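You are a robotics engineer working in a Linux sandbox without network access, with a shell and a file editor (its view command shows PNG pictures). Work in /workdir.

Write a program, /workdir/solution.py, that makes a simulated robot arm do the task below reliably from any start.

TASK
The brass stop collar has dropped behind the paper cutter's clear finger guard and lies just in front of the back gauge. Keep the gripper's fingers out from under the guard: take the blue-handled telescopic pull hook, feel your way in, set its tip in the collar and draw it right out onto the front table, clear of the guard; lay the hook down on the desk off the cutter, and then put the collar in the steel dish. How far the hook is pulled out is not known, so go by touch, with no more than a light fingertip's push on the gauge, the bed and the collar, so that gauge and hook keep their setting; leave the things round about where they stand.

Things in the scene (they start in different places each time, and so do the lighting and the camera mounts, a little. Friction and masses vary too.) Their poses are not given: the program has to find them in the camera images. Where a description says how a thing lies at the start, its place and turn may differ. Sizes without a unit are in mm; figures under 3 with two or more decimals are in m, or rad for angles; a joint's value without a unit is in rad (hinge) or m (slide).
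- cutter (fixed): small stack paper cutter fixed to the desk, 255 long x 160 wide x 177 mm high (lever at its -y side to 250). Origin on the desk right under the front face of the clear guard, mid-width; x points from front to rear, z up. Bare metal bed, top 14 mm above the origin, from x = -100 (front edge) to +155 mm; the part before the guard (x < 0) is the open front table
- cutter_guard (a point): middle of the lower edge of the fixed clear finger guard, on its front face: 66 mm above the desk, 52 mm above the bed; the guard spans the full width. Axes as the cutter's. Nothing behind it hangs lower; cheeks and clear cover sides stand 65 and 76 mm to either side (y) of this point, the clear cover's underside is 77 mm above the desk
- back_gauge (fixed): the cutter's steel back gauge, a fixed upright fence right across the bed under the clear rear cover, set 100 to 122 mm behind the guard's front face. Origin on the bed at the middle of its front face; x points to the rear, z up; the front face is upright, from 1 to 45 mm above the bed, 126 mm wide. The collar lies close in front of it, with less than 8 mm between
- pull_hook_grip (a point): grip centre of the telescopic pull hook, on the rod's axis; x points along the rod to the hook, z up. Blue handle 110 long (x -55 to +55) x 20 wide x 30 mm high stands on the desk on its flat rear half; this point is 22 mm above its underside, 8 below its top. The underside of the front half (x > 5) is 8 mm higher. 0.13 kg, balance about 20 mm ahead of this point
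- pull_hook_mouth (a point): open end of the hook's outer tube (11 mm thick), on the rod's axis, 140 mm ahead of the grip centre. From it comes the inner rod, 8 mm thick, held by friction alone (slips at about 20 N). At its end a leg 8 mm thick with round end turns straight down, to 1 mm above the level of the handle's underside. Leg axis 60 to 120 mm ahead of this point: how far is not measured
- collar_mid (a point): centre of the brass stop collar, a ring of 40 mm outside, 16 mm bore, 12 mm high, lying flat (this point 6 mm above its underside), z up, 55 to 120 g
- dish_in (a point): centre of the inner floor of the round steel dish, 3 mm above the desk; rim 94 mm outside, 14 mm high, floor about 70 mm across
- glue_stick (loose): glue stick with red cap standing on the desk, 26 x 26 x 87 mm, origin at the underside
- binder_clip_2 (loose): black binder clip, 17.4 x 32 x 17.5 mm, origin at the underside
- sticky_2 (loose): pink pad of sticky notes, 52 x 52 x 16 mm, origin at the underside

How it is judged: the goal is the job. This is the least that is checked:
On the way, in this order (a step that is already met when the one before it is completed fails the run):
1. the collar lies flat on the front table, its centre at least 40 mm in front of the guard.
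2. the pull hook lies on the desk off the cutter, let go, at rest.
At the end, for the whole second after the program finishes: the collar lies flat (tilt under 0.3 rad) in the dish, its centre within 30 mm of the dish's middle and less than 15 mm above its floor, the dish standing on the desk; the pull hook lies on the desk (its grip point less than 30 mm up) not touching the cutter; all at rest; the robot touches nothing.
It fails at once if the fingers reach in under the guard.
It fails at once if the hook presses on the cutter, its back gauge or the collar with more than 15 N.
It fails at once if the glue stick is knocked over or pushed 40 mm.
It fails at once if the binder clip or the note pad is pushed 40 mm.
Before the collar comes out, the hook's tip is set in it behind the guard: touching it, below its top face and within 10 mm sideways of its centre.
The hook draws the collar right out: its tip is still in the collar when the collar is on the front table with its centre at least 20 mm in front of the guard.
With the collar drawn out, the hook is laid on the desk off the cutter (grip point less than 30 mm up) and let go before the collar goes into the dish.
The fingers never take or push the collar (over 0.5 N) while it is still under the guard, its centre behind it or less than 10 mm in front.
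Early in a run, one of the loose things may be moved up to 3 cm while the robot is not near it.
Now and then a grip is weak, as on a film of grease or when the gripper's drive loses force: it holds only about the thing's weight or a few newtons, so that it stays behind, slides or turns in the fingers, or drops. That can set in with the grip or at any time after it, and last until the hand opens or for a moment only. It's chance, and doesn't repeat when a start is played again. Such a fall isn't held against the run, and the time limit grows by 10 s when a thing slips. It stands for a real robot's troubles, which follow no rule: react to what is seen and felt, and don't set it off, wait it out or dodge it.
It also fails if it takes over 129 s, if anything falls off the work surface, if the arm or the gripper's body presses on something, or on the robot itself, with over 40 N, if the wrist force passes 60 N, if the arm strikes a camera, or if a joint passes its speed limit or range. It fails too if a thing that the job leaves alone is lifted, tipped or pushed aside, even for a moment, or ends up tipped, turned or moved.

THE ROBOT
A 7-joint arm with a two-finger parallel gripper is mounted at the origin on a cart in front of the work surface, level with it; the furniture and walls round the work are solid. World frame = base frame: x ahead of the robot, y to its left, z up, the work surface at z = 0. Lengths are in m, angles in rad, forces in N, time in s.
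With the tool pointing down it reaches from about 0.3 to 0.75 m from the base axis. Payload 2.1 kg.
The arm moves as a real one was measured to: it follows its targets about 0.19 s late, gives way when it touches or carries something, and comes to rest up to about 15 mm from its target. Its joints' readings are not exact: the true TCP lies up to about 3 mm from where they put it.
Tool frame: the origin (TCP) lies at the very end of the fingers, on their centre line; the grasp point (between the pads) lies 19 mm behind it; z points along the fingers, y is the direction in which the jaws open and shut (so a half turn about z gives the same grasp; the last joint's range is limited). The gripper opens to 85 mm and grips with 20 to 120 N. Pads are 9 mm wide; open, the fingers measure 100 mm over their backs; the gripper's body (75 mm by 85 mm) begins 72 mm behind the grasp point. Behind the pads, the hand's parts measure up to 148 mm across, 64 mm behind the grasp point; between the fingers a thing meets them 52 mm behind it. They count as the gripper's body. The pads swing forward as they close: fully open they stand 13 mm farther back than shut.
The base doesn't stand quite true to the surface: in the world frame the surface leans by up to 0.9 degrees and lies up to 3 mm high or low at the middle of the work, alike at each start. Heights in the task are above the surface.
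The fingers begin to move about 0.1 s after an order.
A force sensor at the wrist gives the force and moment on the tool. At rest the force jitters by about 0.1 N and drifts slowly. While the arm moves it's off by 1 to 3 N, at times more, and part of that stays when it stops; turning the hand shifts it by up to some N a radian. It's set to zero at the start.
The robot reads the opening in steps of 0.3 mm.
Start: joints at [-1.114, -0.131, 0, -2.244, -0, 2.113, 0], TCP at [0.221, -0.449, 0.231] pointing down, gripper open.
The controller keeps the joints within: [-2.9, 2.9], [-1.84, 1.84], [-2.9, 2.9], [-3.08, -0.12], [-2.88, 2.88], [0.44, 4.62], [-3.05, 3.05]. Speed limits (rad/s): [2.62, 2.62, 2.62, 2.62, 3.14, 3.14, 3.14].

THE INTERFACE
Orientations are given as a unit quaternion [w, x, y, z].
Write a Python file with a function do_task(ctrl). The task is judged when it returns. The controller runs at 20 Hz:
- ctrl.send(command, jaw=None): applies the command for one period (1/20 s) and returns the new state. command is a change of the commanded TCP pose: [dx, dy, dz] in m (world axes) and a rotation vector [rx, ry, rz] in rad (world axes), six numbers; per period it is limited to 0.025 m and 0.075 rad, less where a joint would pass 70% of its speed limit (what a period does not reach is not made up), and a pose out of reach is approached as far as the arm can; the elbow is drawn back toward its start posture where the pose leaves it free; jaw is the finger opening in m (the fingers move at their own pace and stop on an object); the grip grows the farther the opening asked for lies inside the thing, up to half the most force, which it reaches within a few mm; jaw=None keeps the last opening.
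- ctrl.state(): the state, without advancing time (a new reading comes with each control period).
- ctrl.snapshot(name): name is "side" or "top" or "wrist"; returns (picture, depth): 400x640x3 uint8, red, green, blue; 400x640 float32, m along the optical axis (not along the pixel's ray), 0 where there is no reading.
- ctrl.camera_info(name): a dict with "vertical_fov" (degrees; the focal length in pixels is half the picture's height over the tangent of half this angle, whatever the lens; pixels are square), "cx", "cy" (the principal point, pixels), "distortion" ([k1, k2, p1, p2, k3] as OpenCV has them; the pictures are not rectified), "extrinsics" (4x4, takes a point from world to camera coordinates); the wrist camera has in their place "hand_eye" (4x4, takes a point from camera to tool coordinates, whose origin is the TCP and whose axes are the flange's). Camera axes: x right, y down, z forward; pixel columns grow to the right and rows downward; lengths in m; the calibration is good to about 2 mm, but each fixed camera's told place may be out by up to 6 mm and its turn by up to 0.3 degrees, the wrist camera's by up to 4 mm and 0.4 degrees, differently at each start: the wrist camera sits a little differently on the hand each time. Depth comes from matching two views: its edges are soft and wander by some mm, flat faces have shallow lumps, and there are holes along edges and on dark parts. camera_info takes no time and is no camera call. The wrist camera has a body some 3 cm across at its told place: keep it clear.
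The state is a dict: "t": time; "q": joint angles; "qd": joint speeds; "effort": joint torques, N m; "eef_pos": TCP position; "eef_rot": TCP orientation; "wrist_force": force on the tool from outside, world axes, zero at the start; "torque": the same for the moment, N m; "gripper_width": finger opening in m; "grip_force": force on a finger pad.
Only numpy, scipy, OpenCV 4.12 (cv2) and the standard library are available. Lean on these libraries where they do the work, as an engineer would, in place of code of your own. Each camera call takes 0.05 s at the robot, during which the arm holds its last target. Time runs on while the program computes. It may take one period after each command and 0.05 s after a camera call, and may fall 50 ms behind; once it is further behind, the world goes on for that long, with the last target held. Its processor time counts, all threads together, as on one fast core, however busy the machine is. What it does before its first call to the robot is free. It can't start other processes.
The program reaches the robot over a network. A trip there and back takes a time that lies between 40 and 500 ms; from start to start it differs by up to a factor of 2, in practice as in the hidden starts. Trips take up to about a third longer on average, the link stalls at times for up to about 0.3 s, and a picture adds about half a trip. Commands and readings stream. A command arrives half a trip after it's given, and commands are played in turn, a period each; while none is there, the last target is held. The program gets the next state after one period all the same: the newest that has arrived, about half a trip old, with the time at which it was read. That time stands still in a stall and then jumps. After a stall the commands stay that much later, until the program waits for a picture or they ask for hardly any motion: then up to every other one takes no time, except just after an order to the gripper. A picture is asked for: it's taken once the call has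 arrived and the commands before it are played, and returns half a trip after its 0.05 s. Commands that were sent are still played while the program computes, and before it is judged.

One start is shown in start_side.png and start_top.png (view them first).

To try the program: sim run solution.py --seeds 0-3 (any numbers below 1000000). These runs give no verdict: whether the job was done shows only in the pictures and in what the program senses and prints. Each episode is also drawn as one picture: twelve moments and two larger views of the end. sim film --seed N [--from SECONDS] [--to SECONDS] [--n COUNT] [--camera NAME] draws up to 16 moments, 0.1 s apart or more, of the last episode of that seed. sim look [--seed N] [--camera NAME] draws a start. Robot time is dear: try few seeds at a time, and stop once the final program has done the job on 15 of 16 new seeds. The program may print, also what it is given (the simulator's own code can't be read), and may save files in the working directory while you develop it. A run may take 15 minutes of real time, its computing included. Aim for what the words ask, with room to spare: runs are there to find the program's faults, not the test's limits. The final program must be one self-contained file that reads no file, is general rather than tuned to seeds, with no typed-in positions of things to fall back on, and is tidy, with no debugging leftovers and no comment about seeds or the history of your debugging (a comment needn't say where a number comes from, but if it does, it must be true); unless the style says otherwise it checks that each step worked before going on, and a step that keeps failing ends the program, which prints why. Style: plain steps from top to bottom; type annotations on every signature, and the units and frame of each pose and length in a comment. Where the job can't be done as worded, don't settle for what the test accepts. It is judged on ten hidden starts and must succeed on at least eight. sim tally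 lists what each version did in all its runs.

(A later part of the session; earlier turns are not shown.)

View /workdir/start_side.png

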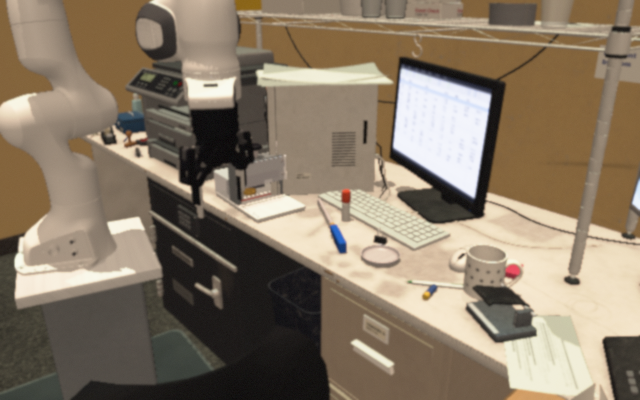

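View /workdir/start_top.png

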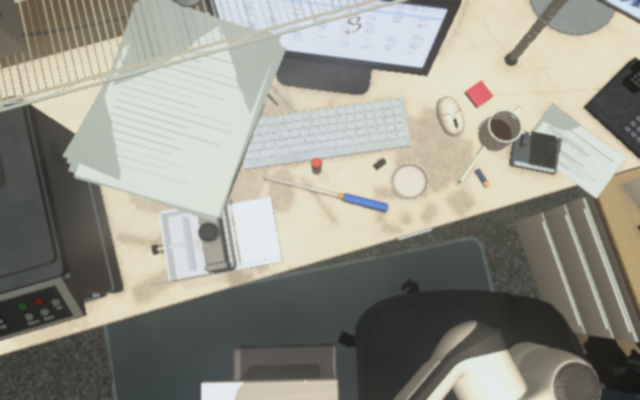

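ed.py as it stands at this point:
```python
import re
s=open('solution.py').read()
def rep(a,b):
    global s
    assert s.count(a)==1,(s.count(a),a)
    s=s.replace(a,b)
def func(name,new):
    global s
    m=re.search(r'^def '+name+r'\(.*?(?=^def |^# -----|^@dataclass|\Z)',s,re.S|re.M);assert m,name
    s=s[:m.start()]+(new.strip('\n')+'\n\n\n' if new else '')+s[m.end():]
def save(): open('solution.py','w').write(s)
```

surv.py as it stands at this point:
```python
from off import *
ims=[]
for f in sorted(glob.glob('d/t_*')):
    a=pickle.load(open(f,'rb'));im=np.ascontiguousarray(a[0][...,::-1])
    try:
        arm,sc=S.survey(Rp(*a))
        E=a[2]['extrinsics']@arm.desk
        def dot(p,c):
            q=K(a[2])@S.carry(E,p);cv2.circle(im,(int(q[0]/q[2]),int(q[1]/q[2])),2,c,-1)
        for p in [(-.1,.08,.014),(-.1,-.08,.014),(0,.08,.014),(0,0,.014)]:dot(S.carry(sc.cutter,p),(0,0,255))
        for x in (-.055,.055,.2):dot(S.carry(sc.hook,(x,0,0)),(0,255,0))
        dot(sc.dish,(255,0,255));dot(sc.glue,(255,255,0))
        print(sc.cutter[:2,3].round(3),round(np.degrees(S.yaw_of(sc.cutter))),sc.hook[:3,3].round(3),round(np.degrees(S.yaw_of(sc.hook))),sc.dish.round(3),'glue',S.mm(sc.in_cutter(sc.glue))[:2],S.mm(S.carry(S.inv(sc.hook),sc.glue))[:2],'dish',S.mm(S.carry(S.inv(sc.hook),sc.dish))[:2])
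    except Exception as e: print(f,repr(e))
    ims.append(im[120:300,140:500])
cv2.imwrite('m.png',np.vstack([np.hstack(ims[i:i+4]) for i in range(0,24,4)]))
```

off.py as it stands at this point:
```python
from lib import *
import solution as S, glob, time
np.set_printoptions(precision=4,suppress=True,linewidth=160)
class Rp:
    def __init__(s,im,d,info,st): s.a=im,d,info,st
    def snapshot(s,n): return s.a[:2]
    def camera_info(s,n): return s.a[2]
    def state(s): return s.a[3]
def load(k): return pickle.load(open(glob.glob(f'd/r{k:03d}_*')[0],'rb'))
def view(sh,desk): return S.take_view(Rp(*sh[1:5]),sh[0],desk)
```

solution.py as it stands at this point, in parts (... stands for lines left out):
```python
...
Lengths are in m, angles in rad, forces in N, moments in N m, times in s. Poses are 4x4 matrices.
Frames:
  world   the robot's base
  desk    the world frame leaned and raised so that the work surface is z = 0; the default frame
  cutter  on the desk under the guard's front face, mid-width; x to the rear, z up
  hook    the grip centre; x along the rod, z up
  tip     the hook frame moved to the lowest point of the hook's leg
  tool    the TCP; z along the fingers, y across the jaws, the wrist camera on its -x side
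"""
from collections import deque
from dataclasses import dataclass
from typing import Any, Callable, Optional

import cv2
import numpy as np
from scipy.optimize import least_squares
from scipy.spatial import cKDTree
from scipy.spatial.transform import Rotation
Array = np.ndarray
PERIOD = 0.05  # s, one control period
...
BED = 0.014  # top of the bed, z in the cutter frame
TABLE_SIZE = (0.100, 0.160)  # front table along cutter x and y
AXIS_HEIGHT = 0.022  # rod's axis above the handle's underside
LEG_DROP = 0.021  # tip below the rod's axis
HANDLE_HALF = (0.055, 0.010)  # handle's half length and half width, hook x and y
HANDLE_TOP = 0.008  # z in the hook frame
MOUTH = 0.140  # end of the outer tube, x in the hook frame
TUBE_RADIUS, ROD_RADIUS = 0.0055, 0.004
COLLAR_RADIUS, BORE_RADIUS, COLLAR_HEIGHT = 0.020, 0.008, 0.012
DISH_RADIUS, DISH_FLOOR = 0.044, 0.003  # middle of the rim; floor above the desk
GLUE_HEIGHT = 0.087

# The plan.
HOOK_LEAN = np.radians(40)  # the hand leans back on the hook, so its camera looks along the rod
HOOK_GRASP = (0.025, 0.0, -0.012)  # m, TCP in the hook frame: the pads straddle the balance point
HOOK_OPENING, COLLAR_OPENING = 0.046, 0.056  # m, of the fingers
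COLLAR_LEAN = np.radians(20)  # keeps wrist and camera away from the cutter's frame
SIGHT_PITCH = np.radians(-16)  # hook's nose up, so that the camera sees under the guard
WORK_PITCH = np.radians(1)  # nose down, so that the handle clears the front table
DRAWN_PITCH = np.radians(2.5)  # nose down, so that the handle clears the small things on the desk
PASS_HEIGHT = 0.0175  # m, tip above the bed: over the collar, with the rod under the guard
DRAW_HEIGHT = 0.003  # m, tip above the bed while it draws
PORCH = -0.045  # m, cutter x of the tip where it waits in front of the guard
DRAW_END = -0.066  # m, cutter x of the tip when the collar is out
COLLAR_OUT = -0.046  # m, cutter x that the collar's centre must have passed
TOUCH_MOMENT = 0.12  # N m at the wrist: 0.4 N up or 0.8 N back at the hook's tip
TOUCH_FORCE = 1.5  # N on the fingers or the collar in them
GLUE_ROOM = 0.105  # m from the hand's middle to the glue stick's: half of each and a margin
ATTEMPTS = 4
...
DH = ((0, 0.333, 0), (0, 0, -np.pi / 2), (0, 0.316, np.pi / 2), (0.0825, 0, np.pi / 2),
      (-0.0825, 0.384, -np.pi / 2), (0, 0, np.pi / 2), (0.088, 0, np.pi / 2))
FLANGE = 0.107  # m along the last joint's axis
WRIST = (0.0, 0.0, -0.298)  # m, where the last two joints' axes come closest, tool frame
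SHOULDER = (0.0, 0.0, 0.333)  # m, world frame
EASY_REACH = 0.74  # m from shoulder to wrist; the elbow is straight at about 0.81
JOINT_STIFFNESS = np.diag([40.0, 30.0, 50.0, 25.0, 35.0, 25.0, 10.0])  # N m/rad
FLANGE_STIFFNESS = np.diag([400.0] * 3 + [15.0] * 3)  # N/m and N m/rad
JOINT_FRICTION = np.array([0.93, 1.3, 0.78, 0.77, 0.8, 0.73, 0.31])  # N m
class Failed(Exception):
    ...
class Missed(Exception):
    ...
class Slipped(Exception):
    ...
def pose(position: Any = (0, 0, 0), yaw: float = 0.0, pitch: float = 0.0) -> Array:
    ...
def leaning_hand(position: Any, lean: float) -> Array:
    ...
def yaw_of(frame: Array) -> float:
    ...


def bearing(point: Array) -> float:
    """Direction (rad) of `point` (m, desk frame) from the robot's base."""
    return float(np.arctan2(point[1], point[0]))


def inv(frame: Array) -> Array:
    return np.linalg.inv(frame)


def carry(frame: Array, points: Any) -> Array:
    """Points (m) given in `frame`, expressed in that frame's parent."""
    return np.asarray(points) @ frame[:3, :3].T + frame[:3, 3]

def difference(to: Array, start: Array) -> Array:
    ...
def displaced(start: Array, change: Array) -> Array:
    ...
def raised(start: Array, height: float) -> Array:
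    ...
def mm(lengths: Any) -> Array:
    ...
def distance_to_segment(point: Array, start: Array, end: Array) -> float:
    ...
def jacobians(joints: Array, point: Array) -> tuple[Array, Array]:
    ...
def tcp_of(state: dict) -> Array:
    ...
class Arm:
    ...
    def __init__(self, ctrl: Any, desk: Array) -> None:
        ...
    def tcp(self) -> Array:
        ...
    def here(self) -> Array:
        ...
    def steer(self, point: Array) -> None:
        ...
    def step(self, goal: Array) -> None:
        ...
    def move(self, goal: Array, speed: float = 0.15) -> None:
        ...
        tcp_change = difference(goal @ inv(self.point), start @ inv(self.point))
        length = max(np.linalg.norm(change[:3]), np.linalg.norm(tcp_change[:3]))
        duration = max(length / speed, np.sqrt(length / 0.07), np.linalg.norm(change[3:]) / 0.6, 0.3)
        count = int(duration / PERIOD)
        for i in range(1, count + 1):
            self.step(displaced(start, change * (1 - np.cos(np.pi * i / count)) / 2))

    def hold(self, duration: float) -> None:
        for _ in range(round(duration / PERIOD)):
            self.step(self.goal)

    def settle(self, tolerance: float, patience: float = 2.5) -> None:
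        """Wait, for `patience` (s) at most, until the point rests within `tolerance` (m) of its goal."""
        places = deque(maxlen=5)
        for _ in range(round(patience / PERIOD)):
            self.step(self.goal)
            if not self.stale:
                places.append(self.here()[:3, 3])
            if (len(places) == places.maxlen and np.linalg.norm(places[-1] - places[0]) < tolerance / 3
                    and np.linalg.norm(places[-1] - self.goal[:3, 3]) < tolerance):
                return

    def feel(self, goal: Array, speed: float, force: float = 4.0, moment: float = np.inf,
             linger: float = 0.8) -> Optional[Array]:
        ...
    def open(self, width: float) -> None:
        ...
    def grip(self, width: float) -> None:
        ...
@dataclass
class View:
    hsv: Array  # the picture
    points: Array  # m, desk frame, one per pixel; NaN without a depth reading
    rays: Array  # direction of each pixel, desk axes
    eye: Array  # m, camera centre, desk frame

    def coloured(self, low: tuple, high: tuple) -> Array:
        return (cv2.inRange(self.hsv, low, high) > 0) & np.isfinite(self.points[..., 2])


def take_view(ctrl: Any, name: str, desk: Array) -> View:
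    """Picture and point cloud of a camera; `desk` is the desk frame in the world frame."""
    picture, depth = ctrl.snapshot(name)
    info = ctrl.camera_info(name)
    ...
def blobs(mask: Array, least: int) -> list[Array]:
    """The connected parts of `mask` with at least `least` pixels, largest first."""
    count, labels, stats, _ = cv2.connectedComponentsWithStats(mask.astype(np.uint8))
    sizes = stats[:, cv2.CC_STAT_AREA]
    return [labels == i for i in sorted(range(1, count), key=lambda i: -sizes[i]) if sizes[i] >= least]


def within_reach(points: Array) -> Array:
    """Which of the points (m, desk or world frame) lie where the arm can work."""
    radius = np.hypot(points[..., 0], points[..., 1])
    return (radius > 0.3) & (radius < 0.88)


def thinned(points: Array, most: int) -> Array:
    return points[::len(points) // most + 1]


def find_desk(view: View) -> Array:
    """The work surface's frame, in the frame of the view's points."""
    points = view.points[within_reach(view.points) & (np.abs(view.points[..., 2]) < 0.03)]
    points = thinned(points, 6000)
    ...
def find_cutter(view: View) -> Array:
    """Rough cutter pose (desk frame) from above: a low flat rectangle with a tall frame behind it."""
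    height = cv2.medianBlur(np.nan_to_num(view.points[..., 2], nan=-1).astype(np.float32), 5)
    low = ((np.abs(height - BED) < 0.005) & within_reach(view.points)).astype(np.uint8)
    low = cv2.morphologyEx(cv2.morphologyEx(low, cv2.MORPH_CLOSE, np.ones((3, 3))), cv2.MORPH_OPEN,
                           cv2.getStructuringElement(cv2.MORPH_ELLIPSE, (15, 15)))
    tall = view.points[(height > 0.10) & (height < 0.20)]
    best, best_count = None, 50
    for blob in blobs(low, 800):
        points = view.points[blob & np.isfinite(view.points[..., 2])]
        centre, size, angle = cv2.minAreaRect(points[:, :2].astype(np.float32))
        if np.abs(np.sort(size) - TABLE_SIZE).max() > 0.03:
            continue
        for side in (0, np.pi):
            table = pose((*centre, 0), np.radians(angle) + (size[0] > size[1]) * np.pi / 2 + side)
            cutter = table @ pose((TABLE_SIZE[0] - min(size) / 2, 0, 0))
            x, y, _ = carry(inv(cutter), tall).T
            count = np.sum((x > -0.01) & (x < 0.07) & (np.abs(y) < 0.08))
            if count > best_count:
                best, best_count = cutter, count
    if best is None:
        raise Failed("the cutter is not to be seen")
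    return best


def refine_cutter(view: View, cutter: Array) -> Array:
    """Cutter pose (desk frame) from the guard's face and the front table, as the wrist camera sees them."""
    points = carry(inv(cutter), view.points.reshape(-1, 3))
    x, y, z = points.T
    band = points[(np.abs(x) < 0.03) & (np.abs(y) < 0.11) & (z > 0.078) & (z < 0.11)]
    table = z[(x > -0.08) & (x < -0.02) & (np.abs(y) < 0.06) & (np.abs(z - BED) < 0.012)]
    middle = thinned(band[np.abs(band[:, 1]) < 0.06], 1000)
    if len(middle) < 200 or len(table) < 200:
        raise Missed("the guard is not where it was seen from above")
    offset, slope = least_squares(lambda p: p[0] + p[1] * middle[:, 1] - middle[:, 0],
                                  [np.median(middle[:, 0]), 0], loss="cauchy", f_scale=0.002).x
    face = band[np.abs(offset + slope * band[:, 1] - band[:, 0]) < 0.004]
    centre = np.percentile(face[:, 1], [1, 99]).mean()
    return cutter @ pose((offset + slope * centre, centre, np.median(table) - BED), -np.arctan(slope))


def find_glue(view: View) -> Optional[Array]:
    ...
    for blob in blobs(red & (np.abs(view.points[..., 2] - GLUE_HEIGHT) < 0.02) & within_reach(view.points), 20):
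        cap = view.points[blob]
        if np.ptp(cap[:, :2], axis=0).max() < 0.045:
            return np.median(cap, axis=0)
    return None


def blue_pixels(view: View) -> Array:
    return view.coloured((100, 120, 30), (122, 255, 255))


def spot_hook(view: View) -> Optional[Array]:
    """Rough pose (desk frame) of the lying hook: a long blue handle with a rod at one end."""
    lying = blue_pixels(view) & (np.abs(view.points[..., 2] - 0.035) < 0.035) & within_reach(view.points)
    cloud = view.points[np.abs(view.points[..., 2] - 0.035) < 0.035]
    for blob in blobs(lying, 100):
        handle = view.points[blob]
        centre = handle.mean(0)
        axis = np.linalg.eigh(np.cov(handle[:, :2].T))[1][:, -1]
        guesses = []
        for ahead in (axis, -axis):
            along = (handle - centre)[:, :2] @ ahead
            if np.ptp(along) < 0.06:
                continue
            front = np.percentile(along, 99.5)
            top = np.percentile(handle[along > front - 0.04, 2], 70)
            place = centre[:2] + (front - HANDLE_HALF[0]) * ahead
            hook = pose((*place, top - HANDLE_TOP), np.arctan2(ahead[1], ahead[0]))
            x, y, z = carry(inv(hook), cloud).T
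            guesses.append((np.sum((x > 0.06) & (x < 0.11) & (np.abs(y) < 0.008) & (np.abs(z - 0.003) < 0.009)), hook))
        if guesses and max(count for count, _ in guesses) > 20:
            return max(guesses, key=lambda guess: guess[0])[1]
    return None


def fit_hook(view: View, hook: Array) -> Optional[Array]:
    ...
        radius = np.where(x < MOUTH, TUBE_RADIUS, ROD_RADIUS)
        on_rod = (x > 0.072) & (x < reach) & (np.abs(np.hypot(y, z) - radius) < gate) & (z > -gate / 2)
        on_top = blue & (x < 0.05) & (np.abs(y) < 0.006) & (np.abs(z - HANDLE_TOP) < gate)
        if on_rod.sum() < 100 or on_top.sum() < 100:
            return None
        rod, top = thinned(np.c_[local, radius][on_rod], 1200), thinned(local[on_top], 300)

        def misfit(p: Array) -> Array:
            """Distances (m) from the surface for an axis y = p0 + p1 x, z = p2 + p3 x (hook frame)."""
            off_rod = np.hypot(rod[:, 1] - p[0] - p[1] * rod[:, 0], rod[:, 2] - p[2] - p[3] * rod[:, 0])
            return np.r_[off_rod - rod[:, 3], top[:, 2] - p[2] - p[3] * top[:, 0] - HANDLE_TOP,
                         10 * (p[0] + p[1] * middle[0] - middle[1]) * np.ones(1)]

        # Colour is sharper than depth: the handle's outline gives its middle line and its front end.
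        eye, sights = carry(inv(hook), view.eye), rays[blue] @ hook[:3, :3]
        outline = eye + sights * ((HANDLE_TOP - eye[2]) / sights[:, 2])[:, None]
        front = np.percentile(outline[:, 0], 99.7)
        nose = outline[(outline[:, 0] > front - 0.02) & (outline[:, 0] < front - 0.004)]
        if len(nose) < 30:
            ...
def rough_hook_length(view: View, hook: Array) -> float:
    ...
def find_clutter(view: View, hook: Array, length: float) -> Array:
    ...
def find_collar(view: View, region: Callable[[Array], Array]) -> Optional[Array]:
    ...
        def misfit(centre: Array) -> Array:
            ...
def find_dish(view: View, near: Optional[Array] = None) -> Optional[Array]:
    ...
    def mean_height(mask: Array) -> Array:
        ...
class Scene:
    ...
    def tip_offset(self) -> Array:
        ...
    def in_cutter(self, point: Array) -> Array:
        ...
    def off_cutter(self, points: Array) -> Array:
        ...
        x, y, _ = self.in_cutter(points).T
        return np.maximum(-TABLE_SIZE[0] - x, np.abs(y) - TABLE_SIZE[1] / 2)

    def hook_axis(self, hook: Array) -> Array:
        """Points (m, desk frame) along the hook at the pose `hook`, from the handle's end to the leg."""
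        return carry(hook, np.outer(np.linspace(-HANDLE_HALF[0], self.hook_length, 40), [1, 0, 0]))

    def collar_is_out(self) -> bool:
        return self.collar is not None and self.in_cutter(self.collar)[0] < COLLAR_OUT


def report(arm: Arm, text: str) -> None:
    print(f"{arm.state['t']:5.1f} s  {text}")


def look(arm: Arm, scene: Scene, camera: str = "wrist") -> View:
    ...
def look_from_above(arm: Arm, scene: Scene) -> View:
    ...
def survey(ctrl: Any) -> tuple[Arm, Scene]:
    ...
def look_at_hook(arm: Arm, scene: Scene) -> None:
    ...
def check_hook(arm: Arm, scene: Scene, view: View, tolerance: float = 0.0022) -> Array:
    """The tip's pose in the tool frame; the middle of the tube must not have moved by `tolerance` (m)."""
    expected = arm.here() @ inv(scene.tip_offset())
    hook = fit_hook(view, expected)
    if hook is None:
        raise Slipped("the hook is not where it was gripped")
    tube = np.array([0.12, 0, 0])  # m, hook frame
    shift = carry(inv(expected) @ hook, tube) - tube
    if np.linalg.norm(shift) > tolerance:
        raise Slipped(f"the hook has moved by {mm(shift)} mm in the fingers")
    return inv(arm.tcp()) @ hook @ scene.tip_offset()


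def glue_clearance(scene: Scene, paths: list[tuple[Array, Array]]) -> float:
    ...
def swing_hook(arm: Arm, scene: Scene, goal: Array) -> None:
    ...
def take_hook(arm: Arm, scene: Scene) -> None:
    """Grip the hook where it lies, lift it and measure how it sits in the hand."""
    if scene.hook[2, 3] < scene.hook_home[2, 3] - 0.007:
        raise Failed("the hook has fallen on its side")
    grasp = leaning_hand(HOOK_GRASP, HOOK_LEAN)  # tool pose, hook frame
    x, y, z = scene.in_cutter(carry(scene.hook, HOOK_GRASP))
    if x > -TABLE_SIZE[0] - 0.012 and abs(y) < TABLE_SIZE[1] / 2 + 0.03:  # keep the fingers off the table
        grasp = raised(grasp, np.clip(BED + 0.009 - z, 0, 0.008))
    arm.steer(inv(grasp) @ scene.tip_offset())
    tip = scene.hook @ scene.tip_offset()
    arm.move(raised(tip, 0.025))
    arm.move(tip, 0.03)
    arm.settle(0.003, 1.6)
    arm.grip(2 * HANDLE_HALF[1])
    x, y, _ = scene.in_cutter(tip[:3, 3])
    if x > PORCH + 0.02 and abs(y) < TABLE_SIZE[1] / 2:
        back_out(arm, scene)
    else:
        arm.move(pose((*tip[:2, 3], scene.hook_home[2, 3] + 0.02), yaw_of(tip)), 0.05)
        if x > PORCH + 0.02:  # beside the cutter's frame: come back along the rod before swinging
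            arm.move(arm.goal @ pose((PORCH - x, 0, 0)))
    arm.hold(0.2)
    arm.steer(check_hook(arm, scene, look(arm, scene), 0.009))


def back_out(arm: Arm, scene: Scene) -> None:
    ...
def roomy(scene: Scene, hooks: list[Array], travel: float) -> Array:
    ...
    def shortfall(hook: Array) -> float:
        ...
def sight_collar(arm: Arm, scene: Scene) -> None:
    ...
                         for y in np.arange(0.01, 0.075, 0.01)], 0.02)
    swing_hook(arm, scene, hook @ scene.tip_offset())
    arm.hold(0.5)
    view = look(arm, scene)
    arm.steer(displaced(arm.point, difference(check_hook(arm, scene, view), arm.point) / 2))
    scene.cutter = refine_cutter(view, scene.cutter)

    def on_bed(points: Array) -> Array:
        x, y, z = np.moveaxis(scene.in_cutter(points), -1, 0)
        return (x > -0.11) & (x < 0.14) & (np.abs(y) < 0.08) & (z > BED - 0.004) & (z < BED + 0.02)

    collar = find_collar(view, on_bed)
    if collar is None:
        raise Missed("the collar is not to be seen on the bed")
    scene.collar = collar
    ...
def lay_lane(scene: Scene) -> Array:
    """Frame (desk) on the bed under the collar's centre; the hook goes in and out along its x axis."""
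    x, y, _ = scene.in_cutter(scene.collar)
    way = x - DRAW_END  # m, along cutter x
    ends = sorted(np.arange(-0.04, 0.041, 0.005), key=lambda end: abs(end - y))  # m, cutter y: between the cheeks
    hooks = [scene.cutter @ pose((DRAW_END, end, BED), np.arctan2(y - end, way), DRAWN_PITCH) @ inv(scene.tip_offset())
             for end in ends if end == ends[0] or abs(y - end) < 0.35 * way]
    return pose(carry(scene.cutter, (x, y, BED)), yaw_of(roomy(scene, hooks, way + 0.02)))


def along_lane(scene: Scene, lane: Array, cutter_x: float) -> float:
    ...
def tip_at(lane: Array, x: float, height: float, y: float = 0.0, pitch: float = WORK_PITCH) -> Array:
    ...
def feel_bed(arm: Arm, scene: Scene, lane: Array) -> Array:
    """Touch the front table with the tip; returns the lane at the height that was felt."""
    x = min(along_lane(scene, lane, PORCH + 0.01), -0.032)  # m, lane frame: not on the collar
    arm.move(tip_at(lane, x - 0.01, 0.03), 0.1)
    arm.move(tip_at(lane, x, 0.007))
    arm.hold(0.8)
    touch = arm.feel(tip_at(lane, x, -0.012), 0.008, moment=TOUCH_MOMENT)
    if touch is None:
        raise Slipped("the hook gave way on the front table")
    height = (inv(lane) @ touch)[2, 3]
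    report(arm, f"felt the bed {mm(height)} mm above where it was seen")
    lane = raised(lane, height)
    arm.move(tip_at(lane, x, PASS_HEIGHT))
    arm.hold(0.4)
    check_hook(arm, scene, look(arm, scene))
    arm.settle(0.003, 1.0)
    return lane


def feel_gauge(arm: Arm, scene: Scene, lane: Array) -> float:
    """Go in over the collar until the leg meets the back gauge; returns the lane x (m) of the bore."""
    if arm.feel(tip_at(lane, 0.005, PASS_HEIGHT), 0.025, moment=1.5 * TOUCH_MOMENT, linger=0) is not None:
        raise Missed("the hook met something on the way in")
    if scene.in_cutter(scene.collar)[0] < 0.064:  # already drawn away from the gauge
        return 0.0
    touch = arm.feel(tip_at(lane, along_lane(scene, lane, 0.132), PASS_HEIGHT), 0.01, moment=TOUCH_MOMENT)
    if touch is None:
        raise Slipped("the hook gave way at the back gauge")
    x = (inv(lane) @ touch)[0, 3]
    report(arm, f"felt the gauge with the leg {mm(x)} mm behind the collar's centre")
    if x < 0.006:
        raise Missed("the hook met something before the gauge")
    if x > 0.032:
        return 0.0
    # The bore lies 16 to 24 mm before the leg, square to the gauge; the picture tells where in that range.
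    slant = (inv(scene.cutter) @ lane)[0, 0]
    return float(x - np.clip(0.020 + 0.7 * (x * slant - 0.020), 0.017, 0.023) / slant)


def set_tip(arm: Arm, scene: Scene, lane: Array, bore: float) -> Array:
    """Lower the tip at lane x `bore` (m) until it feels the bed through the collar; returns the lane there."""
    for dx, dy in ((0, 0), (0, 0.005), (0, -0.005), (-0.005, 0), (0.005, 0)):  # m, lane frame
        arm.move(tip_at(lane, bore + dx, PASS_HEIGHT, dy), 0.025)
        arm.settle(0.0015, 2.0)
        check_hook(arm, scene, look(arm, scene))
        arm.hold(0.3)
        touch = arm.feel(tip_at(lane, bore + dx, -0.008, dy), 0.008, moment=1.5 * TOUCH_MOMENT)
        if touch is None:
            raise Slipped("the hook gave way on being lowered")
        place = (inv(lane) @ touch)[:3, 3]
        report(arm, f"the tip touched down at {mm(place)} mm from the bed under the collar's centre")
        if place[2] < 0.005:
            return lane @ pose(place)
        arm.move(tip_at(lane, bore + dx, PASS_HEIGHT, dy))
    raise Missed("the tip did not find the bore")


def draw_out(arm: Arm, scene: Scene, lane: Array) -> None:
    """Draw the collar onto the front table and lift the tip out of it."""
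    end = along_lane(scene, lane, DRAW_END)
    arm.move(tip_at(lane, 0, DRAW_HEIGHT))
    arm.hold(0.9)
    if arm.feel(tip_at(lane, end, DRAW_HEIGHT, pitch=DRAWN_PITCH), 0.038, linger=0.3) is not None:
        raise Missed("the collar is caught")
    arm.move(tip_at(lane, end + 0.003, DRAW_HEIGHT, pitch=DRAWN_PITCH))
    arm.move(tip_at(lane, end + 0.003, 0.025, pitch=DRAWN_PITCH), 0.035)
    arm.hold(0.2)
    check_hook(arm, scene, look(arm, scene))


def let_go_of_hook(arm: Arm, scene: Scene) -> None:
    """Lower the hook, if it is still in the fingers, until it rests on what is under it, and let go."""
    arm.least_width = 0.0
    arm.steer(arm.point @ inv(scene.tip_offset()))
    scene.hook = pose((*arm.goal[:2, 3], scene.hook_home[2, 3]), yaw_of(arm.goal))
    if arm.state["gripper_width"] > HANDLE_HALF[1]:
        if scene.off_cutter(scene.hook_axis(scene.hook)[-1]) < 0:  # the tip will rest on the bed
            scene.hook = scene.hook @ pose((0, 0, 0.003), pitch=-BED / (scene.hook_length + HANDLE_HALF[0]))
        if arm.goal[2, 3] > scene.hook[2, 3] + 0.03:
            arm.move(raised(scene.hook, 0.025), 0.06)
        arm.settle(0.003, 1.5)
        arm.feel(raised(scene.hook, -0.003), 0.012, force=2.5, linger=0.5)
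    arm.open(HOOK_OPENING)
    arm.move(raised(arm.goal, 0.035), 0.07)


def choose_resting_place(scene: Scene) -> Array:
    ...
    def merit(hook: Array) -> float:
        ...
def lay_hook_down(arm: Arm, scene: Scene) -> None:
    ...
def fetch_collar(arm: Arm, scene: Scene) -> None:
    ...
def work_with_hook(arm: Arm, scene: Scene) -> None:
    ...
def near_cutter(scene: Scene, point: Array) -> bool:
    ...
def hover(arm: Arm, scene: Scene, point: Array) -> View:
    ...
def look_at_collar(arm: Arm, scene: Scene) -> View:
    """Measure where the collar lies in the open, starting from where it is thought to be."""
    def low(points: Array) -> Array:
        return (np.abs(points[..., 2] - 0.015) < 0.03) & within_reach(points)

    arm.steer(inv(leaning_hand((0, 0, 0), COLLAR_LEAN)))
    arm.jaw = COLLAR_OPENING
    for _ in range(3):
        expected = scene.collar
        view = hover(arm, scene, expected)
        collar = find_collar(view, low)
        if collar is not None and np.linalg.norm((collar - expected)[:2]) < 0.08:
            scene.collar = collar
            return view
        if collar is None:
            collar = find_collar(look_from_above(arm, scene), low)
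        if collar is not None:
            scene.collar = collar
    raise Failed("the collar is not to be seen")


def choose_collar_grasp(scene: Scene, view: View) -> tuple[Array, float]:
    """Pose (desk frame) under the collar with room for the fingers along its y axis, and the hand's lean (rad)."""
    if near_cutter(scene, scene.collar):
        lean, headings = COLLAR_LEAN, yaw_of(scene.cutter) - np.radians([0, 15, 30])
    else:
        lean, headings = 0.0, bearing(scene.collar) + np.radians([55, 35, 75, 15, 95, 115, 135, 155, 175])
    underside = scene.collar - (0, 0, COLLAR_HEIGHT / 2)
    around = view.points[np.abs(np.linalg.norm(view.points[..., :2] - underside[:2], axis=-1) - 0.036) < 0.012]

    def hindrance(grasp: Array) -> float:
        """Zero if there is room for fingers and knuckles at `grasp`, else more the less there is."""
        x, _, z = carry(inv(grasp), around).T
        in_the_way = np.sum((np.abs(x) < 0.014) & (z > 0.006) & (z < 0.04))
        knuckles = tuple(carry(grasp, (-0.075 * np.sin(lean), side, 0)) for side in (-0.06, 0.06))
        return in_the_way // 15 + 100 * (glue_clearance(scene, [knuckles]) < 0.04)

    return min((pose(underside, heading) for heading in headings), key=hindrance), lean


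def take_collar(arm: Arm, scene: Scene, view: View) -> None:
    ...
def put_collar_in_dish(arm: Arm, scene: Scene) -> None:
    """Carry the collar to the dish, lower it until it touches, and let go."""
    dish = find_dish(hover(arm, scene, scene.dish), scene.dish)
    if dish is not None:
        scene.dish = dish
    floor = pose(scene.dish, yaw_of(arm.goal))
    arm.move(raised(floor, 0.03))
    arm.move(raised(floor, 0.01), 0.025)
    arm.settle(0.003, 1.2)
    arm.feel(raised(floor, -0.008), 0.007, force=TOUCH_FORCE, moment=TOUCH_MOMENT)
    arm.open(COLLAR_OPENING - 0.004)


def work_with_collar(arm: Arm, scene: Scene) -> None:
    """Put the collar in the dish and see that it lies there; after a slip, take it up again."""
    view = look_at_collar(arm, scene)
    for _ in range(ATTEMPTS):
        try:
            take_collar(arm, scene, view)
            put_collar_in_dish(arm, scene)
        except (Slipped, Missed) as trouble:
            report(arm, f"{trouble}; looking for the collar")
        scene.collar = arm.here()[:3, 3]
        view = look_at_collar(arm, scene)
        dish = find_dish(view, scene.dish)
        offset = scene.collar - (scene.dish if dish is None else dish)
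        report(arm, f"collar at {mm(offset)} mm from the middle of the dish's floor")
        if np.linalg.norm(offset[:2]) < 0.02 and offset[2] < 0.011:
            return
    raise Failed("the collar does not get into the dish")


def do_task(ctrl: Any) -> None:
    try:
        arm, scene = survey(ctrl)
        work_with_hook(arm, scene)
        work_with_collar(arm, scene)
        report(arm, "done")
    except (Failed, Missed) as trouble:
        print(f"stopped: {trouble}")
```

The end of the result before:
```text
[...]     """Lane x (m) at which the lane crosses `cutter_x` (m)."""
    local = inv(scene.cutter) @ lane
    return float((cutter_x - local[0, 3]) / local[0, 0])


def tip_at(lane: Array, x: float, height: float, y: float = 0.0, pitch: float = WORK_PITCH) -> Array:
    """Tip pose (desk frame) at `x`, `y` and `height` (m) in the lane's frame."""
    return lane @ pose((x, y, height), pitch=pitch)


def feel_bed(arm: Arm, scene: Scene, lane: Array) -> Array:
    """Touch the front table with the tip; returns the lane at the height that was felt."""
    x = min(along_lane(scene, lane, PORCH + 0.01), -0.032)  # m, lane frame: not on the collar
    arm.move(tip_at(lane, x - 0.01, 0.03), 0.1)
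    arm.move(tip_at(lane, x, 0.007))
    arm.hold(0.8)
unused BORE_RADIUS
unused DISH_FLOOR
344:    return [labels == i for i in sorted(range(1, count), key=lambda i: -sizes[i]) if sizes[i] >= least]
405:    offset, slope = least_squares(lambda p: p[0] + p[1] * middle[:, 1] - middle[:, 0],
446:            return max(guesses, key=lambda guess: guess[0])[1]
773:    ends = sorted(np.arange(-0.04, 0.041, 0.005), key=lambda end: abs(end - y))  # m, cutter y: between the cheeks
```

```bash
cd /workdir; python3 - <<'E'
from ed import *
rep("COLLAR_RADIUS, BORE_RADIUS, COLLAR_HEIGHT = 0.020, 0.008, 0.012","COLLAR_RADIUS, COLLAR_HEIGHT = 0.020, 0.012")
rep("DISH_RADIUS, DISH_FLOOR = 0.044, 0.003  # middle of the rim; floor above the desk","DISH_RADIUS = 0.044  # to the middle of the rim")
rep("  tool    the TCP;","  lane    on the bed under the collar's centre; x is the way the hook goes in, z up\n  tool    the TCP;")
rep('''    count, labels, stats, _ = cv2.connectedComponentsWithStats(mask.astype(np.uint8))
    sizes = stats[:, cv2.CC_STAT_AREA]
    return [labels == i for i in sorted(range(1, count), key=lambda i: -sizes[i]) if sizes[i] >= least]
''','''    _, labels, stats, _ = cv2.connectedComponentsWithStats(mask.astype(np.uint8))
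    sizes = stats[:, cv2.CC_STAT_AREA]
    return [labels == i for i in np.argsort(-sizes) if i > 0 and sizes[i] >= least]
''')
rep('''    offset, slope = least_squares(lambda p: p[0] + p[1] * middle[:, 1] - middle[:, 0],
                                  [np.median(middle[:, 0]), 0], loss="cauchy", f_scale=0.002).x
''','''
    def misfit(p: Array) -> Array:
        """Distances (m) of the guard's points from the upright face x = p0 + p1 y (cutter frame)."""
        return p[0] + p[1] * middle[:, 1] - middle[:, 0]

    offset, slope = least_squares(misfit, [np.median(middle[:, 0]), 0], loss="cauchy", f_scale=0.002).x
''')
rep("    points = carry(inv(cutter), view.points.reshape(-1, 3))\n","    points = carry(inv(cutter), view.points.reshape(-1, 3))  # m, cutter frame\n")
rep('''        guesses = []
        for ahead in (axis, -axis):
            along = (handle - centre)[:, :2] @ ahead
            if np.ptp(along) < 0.06:
                continue
''','''        best, best_count = None, 20
        for ahead in (axis, -axis):
            along = (handle - centre)[:, :2] @ ahead  # m
            if np.ptp(along) < 0.06:
                continue
''')
rep('''            x, y, z = carry(inv(hook), cloud).T
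            guesses.append((np.sum((x > 0.06) & (x < 0.11) & (np.abs(y) < 0.008) & (np.abs(z - 0.003) < 0.009)), hook))
        if guesses and max(count for count, _ in guesses) > 20:
            return max(guesses, key=lambda guess: guess[0])[1]
''','''            x, y, z = carry(inv(hook), cloud).T  # m, hook frame
            on_tube = np.sum((x > 0.06) & (x < 0.11) & (np.abs(y) < 0.008) & (np.abs(z - 0.003) < 0.009))
            if on_tube > best_count:
                best, best_count = hook, on_tube
        if best is not None:
            return best
''')
rep('''    ends = sorted(np.arange(-0.04, 0.041, 0.005), key=lambda end: abs(end - y))  # m, cutter y: between the cheeks
''','''    ends = np.arange(-0.04, 0.041, 0.005)  # m, cutter y at which the collar may come out between the cheeks
    ends = ends[np.argsort(np.abs(ends - y))]
''')
rep("def inv(frame: Array) -> Array:\n",'def inv(frame: Array) -> Array:\n    """The parent\'s pose in `frame`."""\n')
rep("    def hold(self, duration: float) -> None:\n",'    def hold(self, duration: float) -> None:\n        """Keep steering to the goal for `duration` (s)."""\n')
rep("    def coloured(self, low: tuple, high: tuple) -> Array:\n",'    def coloured(self, low: tuple, high: tuple) -> Array:\n        """The pixels in an HSV range that have a depth reading."""\n')
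rep("def thinned(points: Array, most: int) -> Array:\n",'def thinned(points: Array, most: int) -> Array:\n    """At most `most` of the points, evenly picked."""\n')
rep("def blue_pixels(view: View) -> Array:\n",'def blue_pixels(view: View) -> Array:\n    """The pixels with the colour of the hook\'s handle."""\n')
rep("    def collar_is_out(self) -> bool:\n",'    def collar_is_out(self) -> bool:\n        """Whether the collar was last seen well in front of the guard."""\n')
rep("    def on_bed(points: Array) -> Array:\n",'    def on_bed(points: Array) -> Array:\n        """Which of the points (m, desk frame) lie just above the bed."""\n')
rep("    def low(points: Array) -> Array:\n",'    def low(points: Array) -> Array:\n        """Which of the points (m, desk frame) lie close to the desk."""\n')
rep("def do_task(ctrl: Any) -> None:\n",'def do_task(ctrl: Any) -> None:\n    """Find the things, fetch the collar with the hook, and put it in the dish."""\n')
rep("if arm.goal[2, 3] > scene.hook[2, 3] + 0.03:","if arm.goal[2, 3] > scene.hook[2, 3] + 0.04:")
rep("def settle(self, tolerance: float, patience: float = 2.5)","def settle(self, tolerance: float, patience: float)")
rep("np.sum((x > -0.01) & (x < 0.07) & (np.abs(y) < 0.08))","np.sum((x > -0.01) & (x < 0.07) & (np.abs(y) < 0.08))  # points on the frame")
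rep("    tip = scene.hook @ scene.tip_offset()\n","    tip = scene.hook @ scene.tip_offset()  # desk frame\n")
rep("    expected = arm.here() @ inv(scene.tip_offset())\n","    expected = arm.here() @ inv(scene.tip_offset())  # hook pose, desk frame\n")
rep("    end = along_lane(scene, lane, DRAW_END)\n","    end = along_lane(scene, lane, DRAW_END)  # m, lane x\n")
rep("    floor = pose(scene.dish, yaw_of(arm.goal))\n","    floor = pose(scene.dish, yaw_of(arm.goal))  # desk frame\n")
rep("    height = (inv(lane) @ touch)[2, 3]\n","    height = (inv(lane) @ touch)[2, 3]  # m, lane z\n")
rep("    x = (inv(lane) @ touch)[0, 3]\n","    x = (inv(lane) @ touch)[0, 3]  # m, lane x\n")
rep("        place = (inv(lane) @ touch)[:3, 3]\n","        place = (inv(lane) @ touch)[:3, 3]  # m, lane frame\n")
rep("    if x > 0.032:\n","    if x > 0.032:  # the collar is not at the gauge any more\n")
rep("        if place[2] < 0.005:\n","        if place[2] < 0.005:  # any higher and it stands on the collar\n")
rep("        offset = scene.collar - (scene.dish if dish is None else dish)\n","        offset = scene.collar - (scene.dish if dish is None else dish)  # m, desk axes\n")
rep("    underside = scene.collar - (0, 0, COLLAR_HEIGHT / 2)\n","    underside = scene.collar - (0, 0, COLLAR_HEIGHT / 2)  # m, desk frame\n")
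# frame comments on unpacked coordinates
import ed
L=ed.s.split('\n')
for i,l in enumerate(L):
    if '#' in l or not re.match(r'\s*x, [y_], [z_] = ',l): continue
    fr='cutter' if 'cutter' in l else 'hook' if 'hook' in l else 'grasp' if 'grasp' in l else None
    if fr: L[i]=l+(f'  # m, {fr} frame' if fr!='grasp' else '  # m, in the frame of `grasp`')
ed.s='\n'.join(L)
save()
E
awk 'length>120{print FNR}' solution.py; python3 surv.py | grep -c glue; python3 - <<'E'
from off import *
for k in range(1,17):
    log,sh=load(k)
    for s in sh[3:4]:
        if k==3: continue
        v=view(s,log[0][3]);c=s[5]['cutter'];x,y,z=S.carry(S.inv(c),v.points.reshape(-1,3)).T
        m=(np.abs(x)<.03)&(np.abs(y)<.06)&(z>.078);c2=S.refine_cutter(v,c);x,y,z2=np.moveaxis(S.carry(S.inv(c2),v.points),-1,0)
        b=v.coloured((10,92,25),(34,255,255))&(x>0)&(x<.14)&(np.abs(y)<.08)&(z2>.01)&(z2<.034)
        print(k,(m&(z<.11)).sum(),z[m].max().round(3),b.sum(),np.nonzero(b)[0].min(),S.mm(S.difference(c2,c)[:3]))
E
sim run solution.py --seeds 100-107
```

```text
24
1 3722 0.115 442 48 [-0.6 -1.5 -2.1]
2 4093 0.123 487 49 [ 2.7 -7.5  3.9]
4 3313 0.111 474 36 [ 4.3 -0.2  4.6]
5 4104 0.119 505 50 [ 0.5  4.9 -1.3]
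6 4214 0.121 312 49 [ 2.7 -2.   2.7]
7 3686 0.114 516 42 [11.4  0.3  2. ]
8 3053 0.111 482 36 [6.1 1.7 2.4]
9 3745 0.117 364 49 [ 6.6  3.1 -1.8]
10 3978 0.119 309 50 [-2.9 -2.2  1.8]
11 4071 0.123 441 61 [-0.7 -2.7 -3.3]
12 3335 0.114 418 40 [14.6 -0.8  3.8]
13 3423 0.113 552 36 [ 4.  -6.1  6.3]
14 4121 0.117 384 43 [ 6.9 -6.2  4.4]
15 4285 0.118 357 46 [ 2.2 -5.5  4.6]
16 4118 0.118 381 43 [ 6.8 -6.2  4.4]
seed 100: ran (80.55 s, 1.31 s of it while the program computed)
  peaks (forces smoothed over 0.04 s; joint_speed as a share of its limit): {'wrist_N': 4.8, 'joint_speed': 0.2}
  printed:
     13.4 s  collar at [ 99.1 -15.8  20.6] mm in the cutter frame
     18.0 s  felt the bed -3.0 mm above where it was seen
     28.2 s  felt the gauge with the leg 15.5 mm behind the collar's centre
     35.5 s  the tip touched down at [-1.3  0.1  0.2] mm from the bed under the collar's centre
     46.0 s  collar at [-59.7  -4.1  18.3] mm in the cutter frame
     55.2 s  the hook lies on the desk, its axis 47.8 mm off the cutter
     63.5 s  the fingers touched down -0.4 mm above the collar's underside
     78.9 s  collar at [3.8 0.3 5.8] mm from the middle of the dish's floor
     78.9 s  done
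seed 101: ran (79.51 s, 1.41 s of it while the program computed)
  peaks (forces smoothed over 0.04 s; joint_speed as a share of its limit): {'wrist_N': 8.54, 'joint_speed': 0.21}
  printed:
     13.7 s  collar at [94.4 -0.9 20.1] mm in the cutter frame
     18.2 s  felt the bed -2.2 mm above where it was seen
     28.7 s  felt the gauge with the leg 23.3 mm behind the collar's centre
     36.0 s  the tip touched down at [1.  0.2 0.1] mm from the bed under the collar's centre
     46.0 s  collar at [-63.6  21.4  19.5] mm in the cutter frame
     54.9 s  the hook lies on the desk, its axis 85.2 mm off the cutter
     63.2 s  the fingers touched down -0.8 mm above the collar's underside
     77.9 s  collar at [ 3.  -0.2  5.8] mm from the middle of the dish's floor
     77.9 s  done
seed 102: ran (90.72 s, 1.31 s of it while the program computed)
  peaks (forces smoothed over 0.04 s; joint_speed as a share of its limit): {'wrist_N': 6.75, 'joint_speed': 0.19}
  printed:
     14.1 s  collar at [ 92.9 -12.8  19.2] mm in the cutter frame
     19.0 s  felt the bed -4.5 mm above where it was seen
     29.1 s  felt the gauge with the leg 18.6 mm behind the collar's centre
     36.6 s  the tip touched down at [-0.3 -0.  -0.3] mm from the bed under the collar's centre
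     46.8 s  collar at [-62.5   1.   18.8] mm in the cutter frame
     56.1 s  the hook lies on the desk, its axis 45.2 mm off the cutter
     63.9 s  the fingers touched down 2.2 mm above the collar's underside
     67.3 s  the fingers have closed on nothing; looking for the collar
     69.5 s  collar at [-89.  363.2   7.7] mm from the middle of the dish's floor
     73.7 s  the fingers touched down 2.1 mm above the collar's underside
     89.1 s  collar at [3.  2.9 5.7] mm from the middle of the dish's floor
     89.1 s  done
seed 103: ran (78.98 s, 1.31 s of it while the program computed)
  peaks (forces smoothed over 0.04 s; joint_speed as a share of its limit): {'wrist_N': 8.74, 'joint_speed': 0.22}
  printed:
     13.6 s  collar at [95.6 -2.  19.1] mm in the cutter frame
     18.1 s  felt the bed -2.5 mm above where it was seen
     28.7 s  felt the gauge with the leg 20.9 mm behind the collar's centre
     35.9 s  the tip touched down at [ 0.5  0.4 -1.4] mm from the bed under the collar's centre
     45.9 s  collar at [-64.   23.   19.8] mm in the cutter frame
     54.7 s  the hook lies on the desk, its axis 68.0 mm off the cutter
     62.6 s  the fingers touched down 0.6 mm above the collar's underside
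     77.4 s  collar at [ 4.8 -1.   5.5] mm from the middle of the dish's floor
     77.4 s  done
seed 104: ran (77.98 s, 1.21 s of it while the program computed)
  peaks (forces smoothed over 0.04 s; joint_speed as a share of its limit): {'wrist_N': 10.3, 'joint_speed': 0.2}
  printed:
     12.6 s  collar at [95.   2.9 19.4] mm in the cutter frame
     17.4 s  felt the bed -2.9 mm above where it was seen
     27.8 s  felt the gauge with the leg 22.7 mm behind the collar's centre
     34.4 s  the tip touched down at [ 1.   0.2 -0.4] mm from the bed under the collar's centre
     44.3 s  collar at [-64.4  24.5  19.5] mm in the cutter frame
     52.9 s  the hook lies on the desk, its axis 107.2 mm off the cutter
     61.4 s  the fingers touched down -1.3 mm above the collar's underside
     76.4 s  collar at [6.1 1.7 5.3] mm from the middle of the dish's floor
     76.4 s  done
seed 105: ran (92.86 s, 1.61 s of it while the program computed)
  peaks (forces smoothed over 0.04 s; joint_speed as a share of its limit): {'wrist_N': 5.83, 'joint_speed': 0.2}
  printed:
     12.5 s  collar at [85.3 -8.  19.6] mm in the cutter frame
     18.2 s  the hook gave way on the front table; gripping afresh
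     29.9 s  collar at [85.3 -8.5 19.1] mm in the cutter frame
     34.6 s  felt the bed -3.6 mm above where it was seen
     44.4 s  felt the gauge with the leg 22.4 mm behind the collar's centre
     51.3 s  the tip touched down at [ 0.8  0.4 -1.3] mm from the bed under the collar's centre
     60.6 s  collar at [-64.9  11.8  19.1] mm in the cutter frame
     69.3 s  the hook lies on the desk, its axis 111.1 mm off the cutter
     77.2 s  the fingers touched down -0.7 mm above the collar's underside
     91.3 s  collar at [ 8.3 -5.1  4.5] mm from the middle of the dish's floor
     91.3 s  done
seed 106: ran (28.82 s, 0.61 s of it while the program computed)
  peaks (forces smoothed over 0.04 s; joint_speed as a share of its limit): {'wrist_N': 1.15, 'joint_speed': 0.21}
  printed:
    stopped: the hook is not to be seen
seed 107: ran (76.15 s, 1.33 s of it while the program computed)
  peaks (forces smoothed over 0.04 s; joint_speed as a share of its limit): {'wrist_N': 10.75, 'joint_speed': 0.19}
  printed:
     12.1 s  collar at [86.5 20.  21.7] mm in the cutter frame
     17.0 s  felt the bed -3.0 mm above where it was seen
     27.0 s  felt the gauge with the leg 20.7 mm behind the collar's centre
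     34.2 s  the tip touched down at [ 0.7  0.3 -0.1] mm from the bed under the collar's centre
     43.8 s  collar at [-62.6  21.7  19.2] mm in the cutter frame
     52.5 s  the hook lies on the desk, its axis 91.3 mm off the cutter
     60.4 s  the fingers touched down 0.7 mm above the collar's underside
     74.6 s  collar at [6.1 2.1 5.4] mm from the middle of the dish's floor
     74.6 s  done
seed 100 drawn, picture: /workdir/pics/film_75_100.png
seed 101 drawn, picture: /workdir/pics/film_75_101.png
seed 102 drawn, picture: /workdir/pics/film_75_102.png
seed 103 drawn, picture: /workdir/pics/film_75_103.png
seed 104 drawn, picture: /workdir/pics/film_75_104.png
seed 105 drawn, picture: /workdir/pics/film_75_105.png
seed 106 drawn, picture: /workdir/pics/film_75_106.png
seed 107 drawn, picture: /workdir/pics/film_75_107.png
8 run
```

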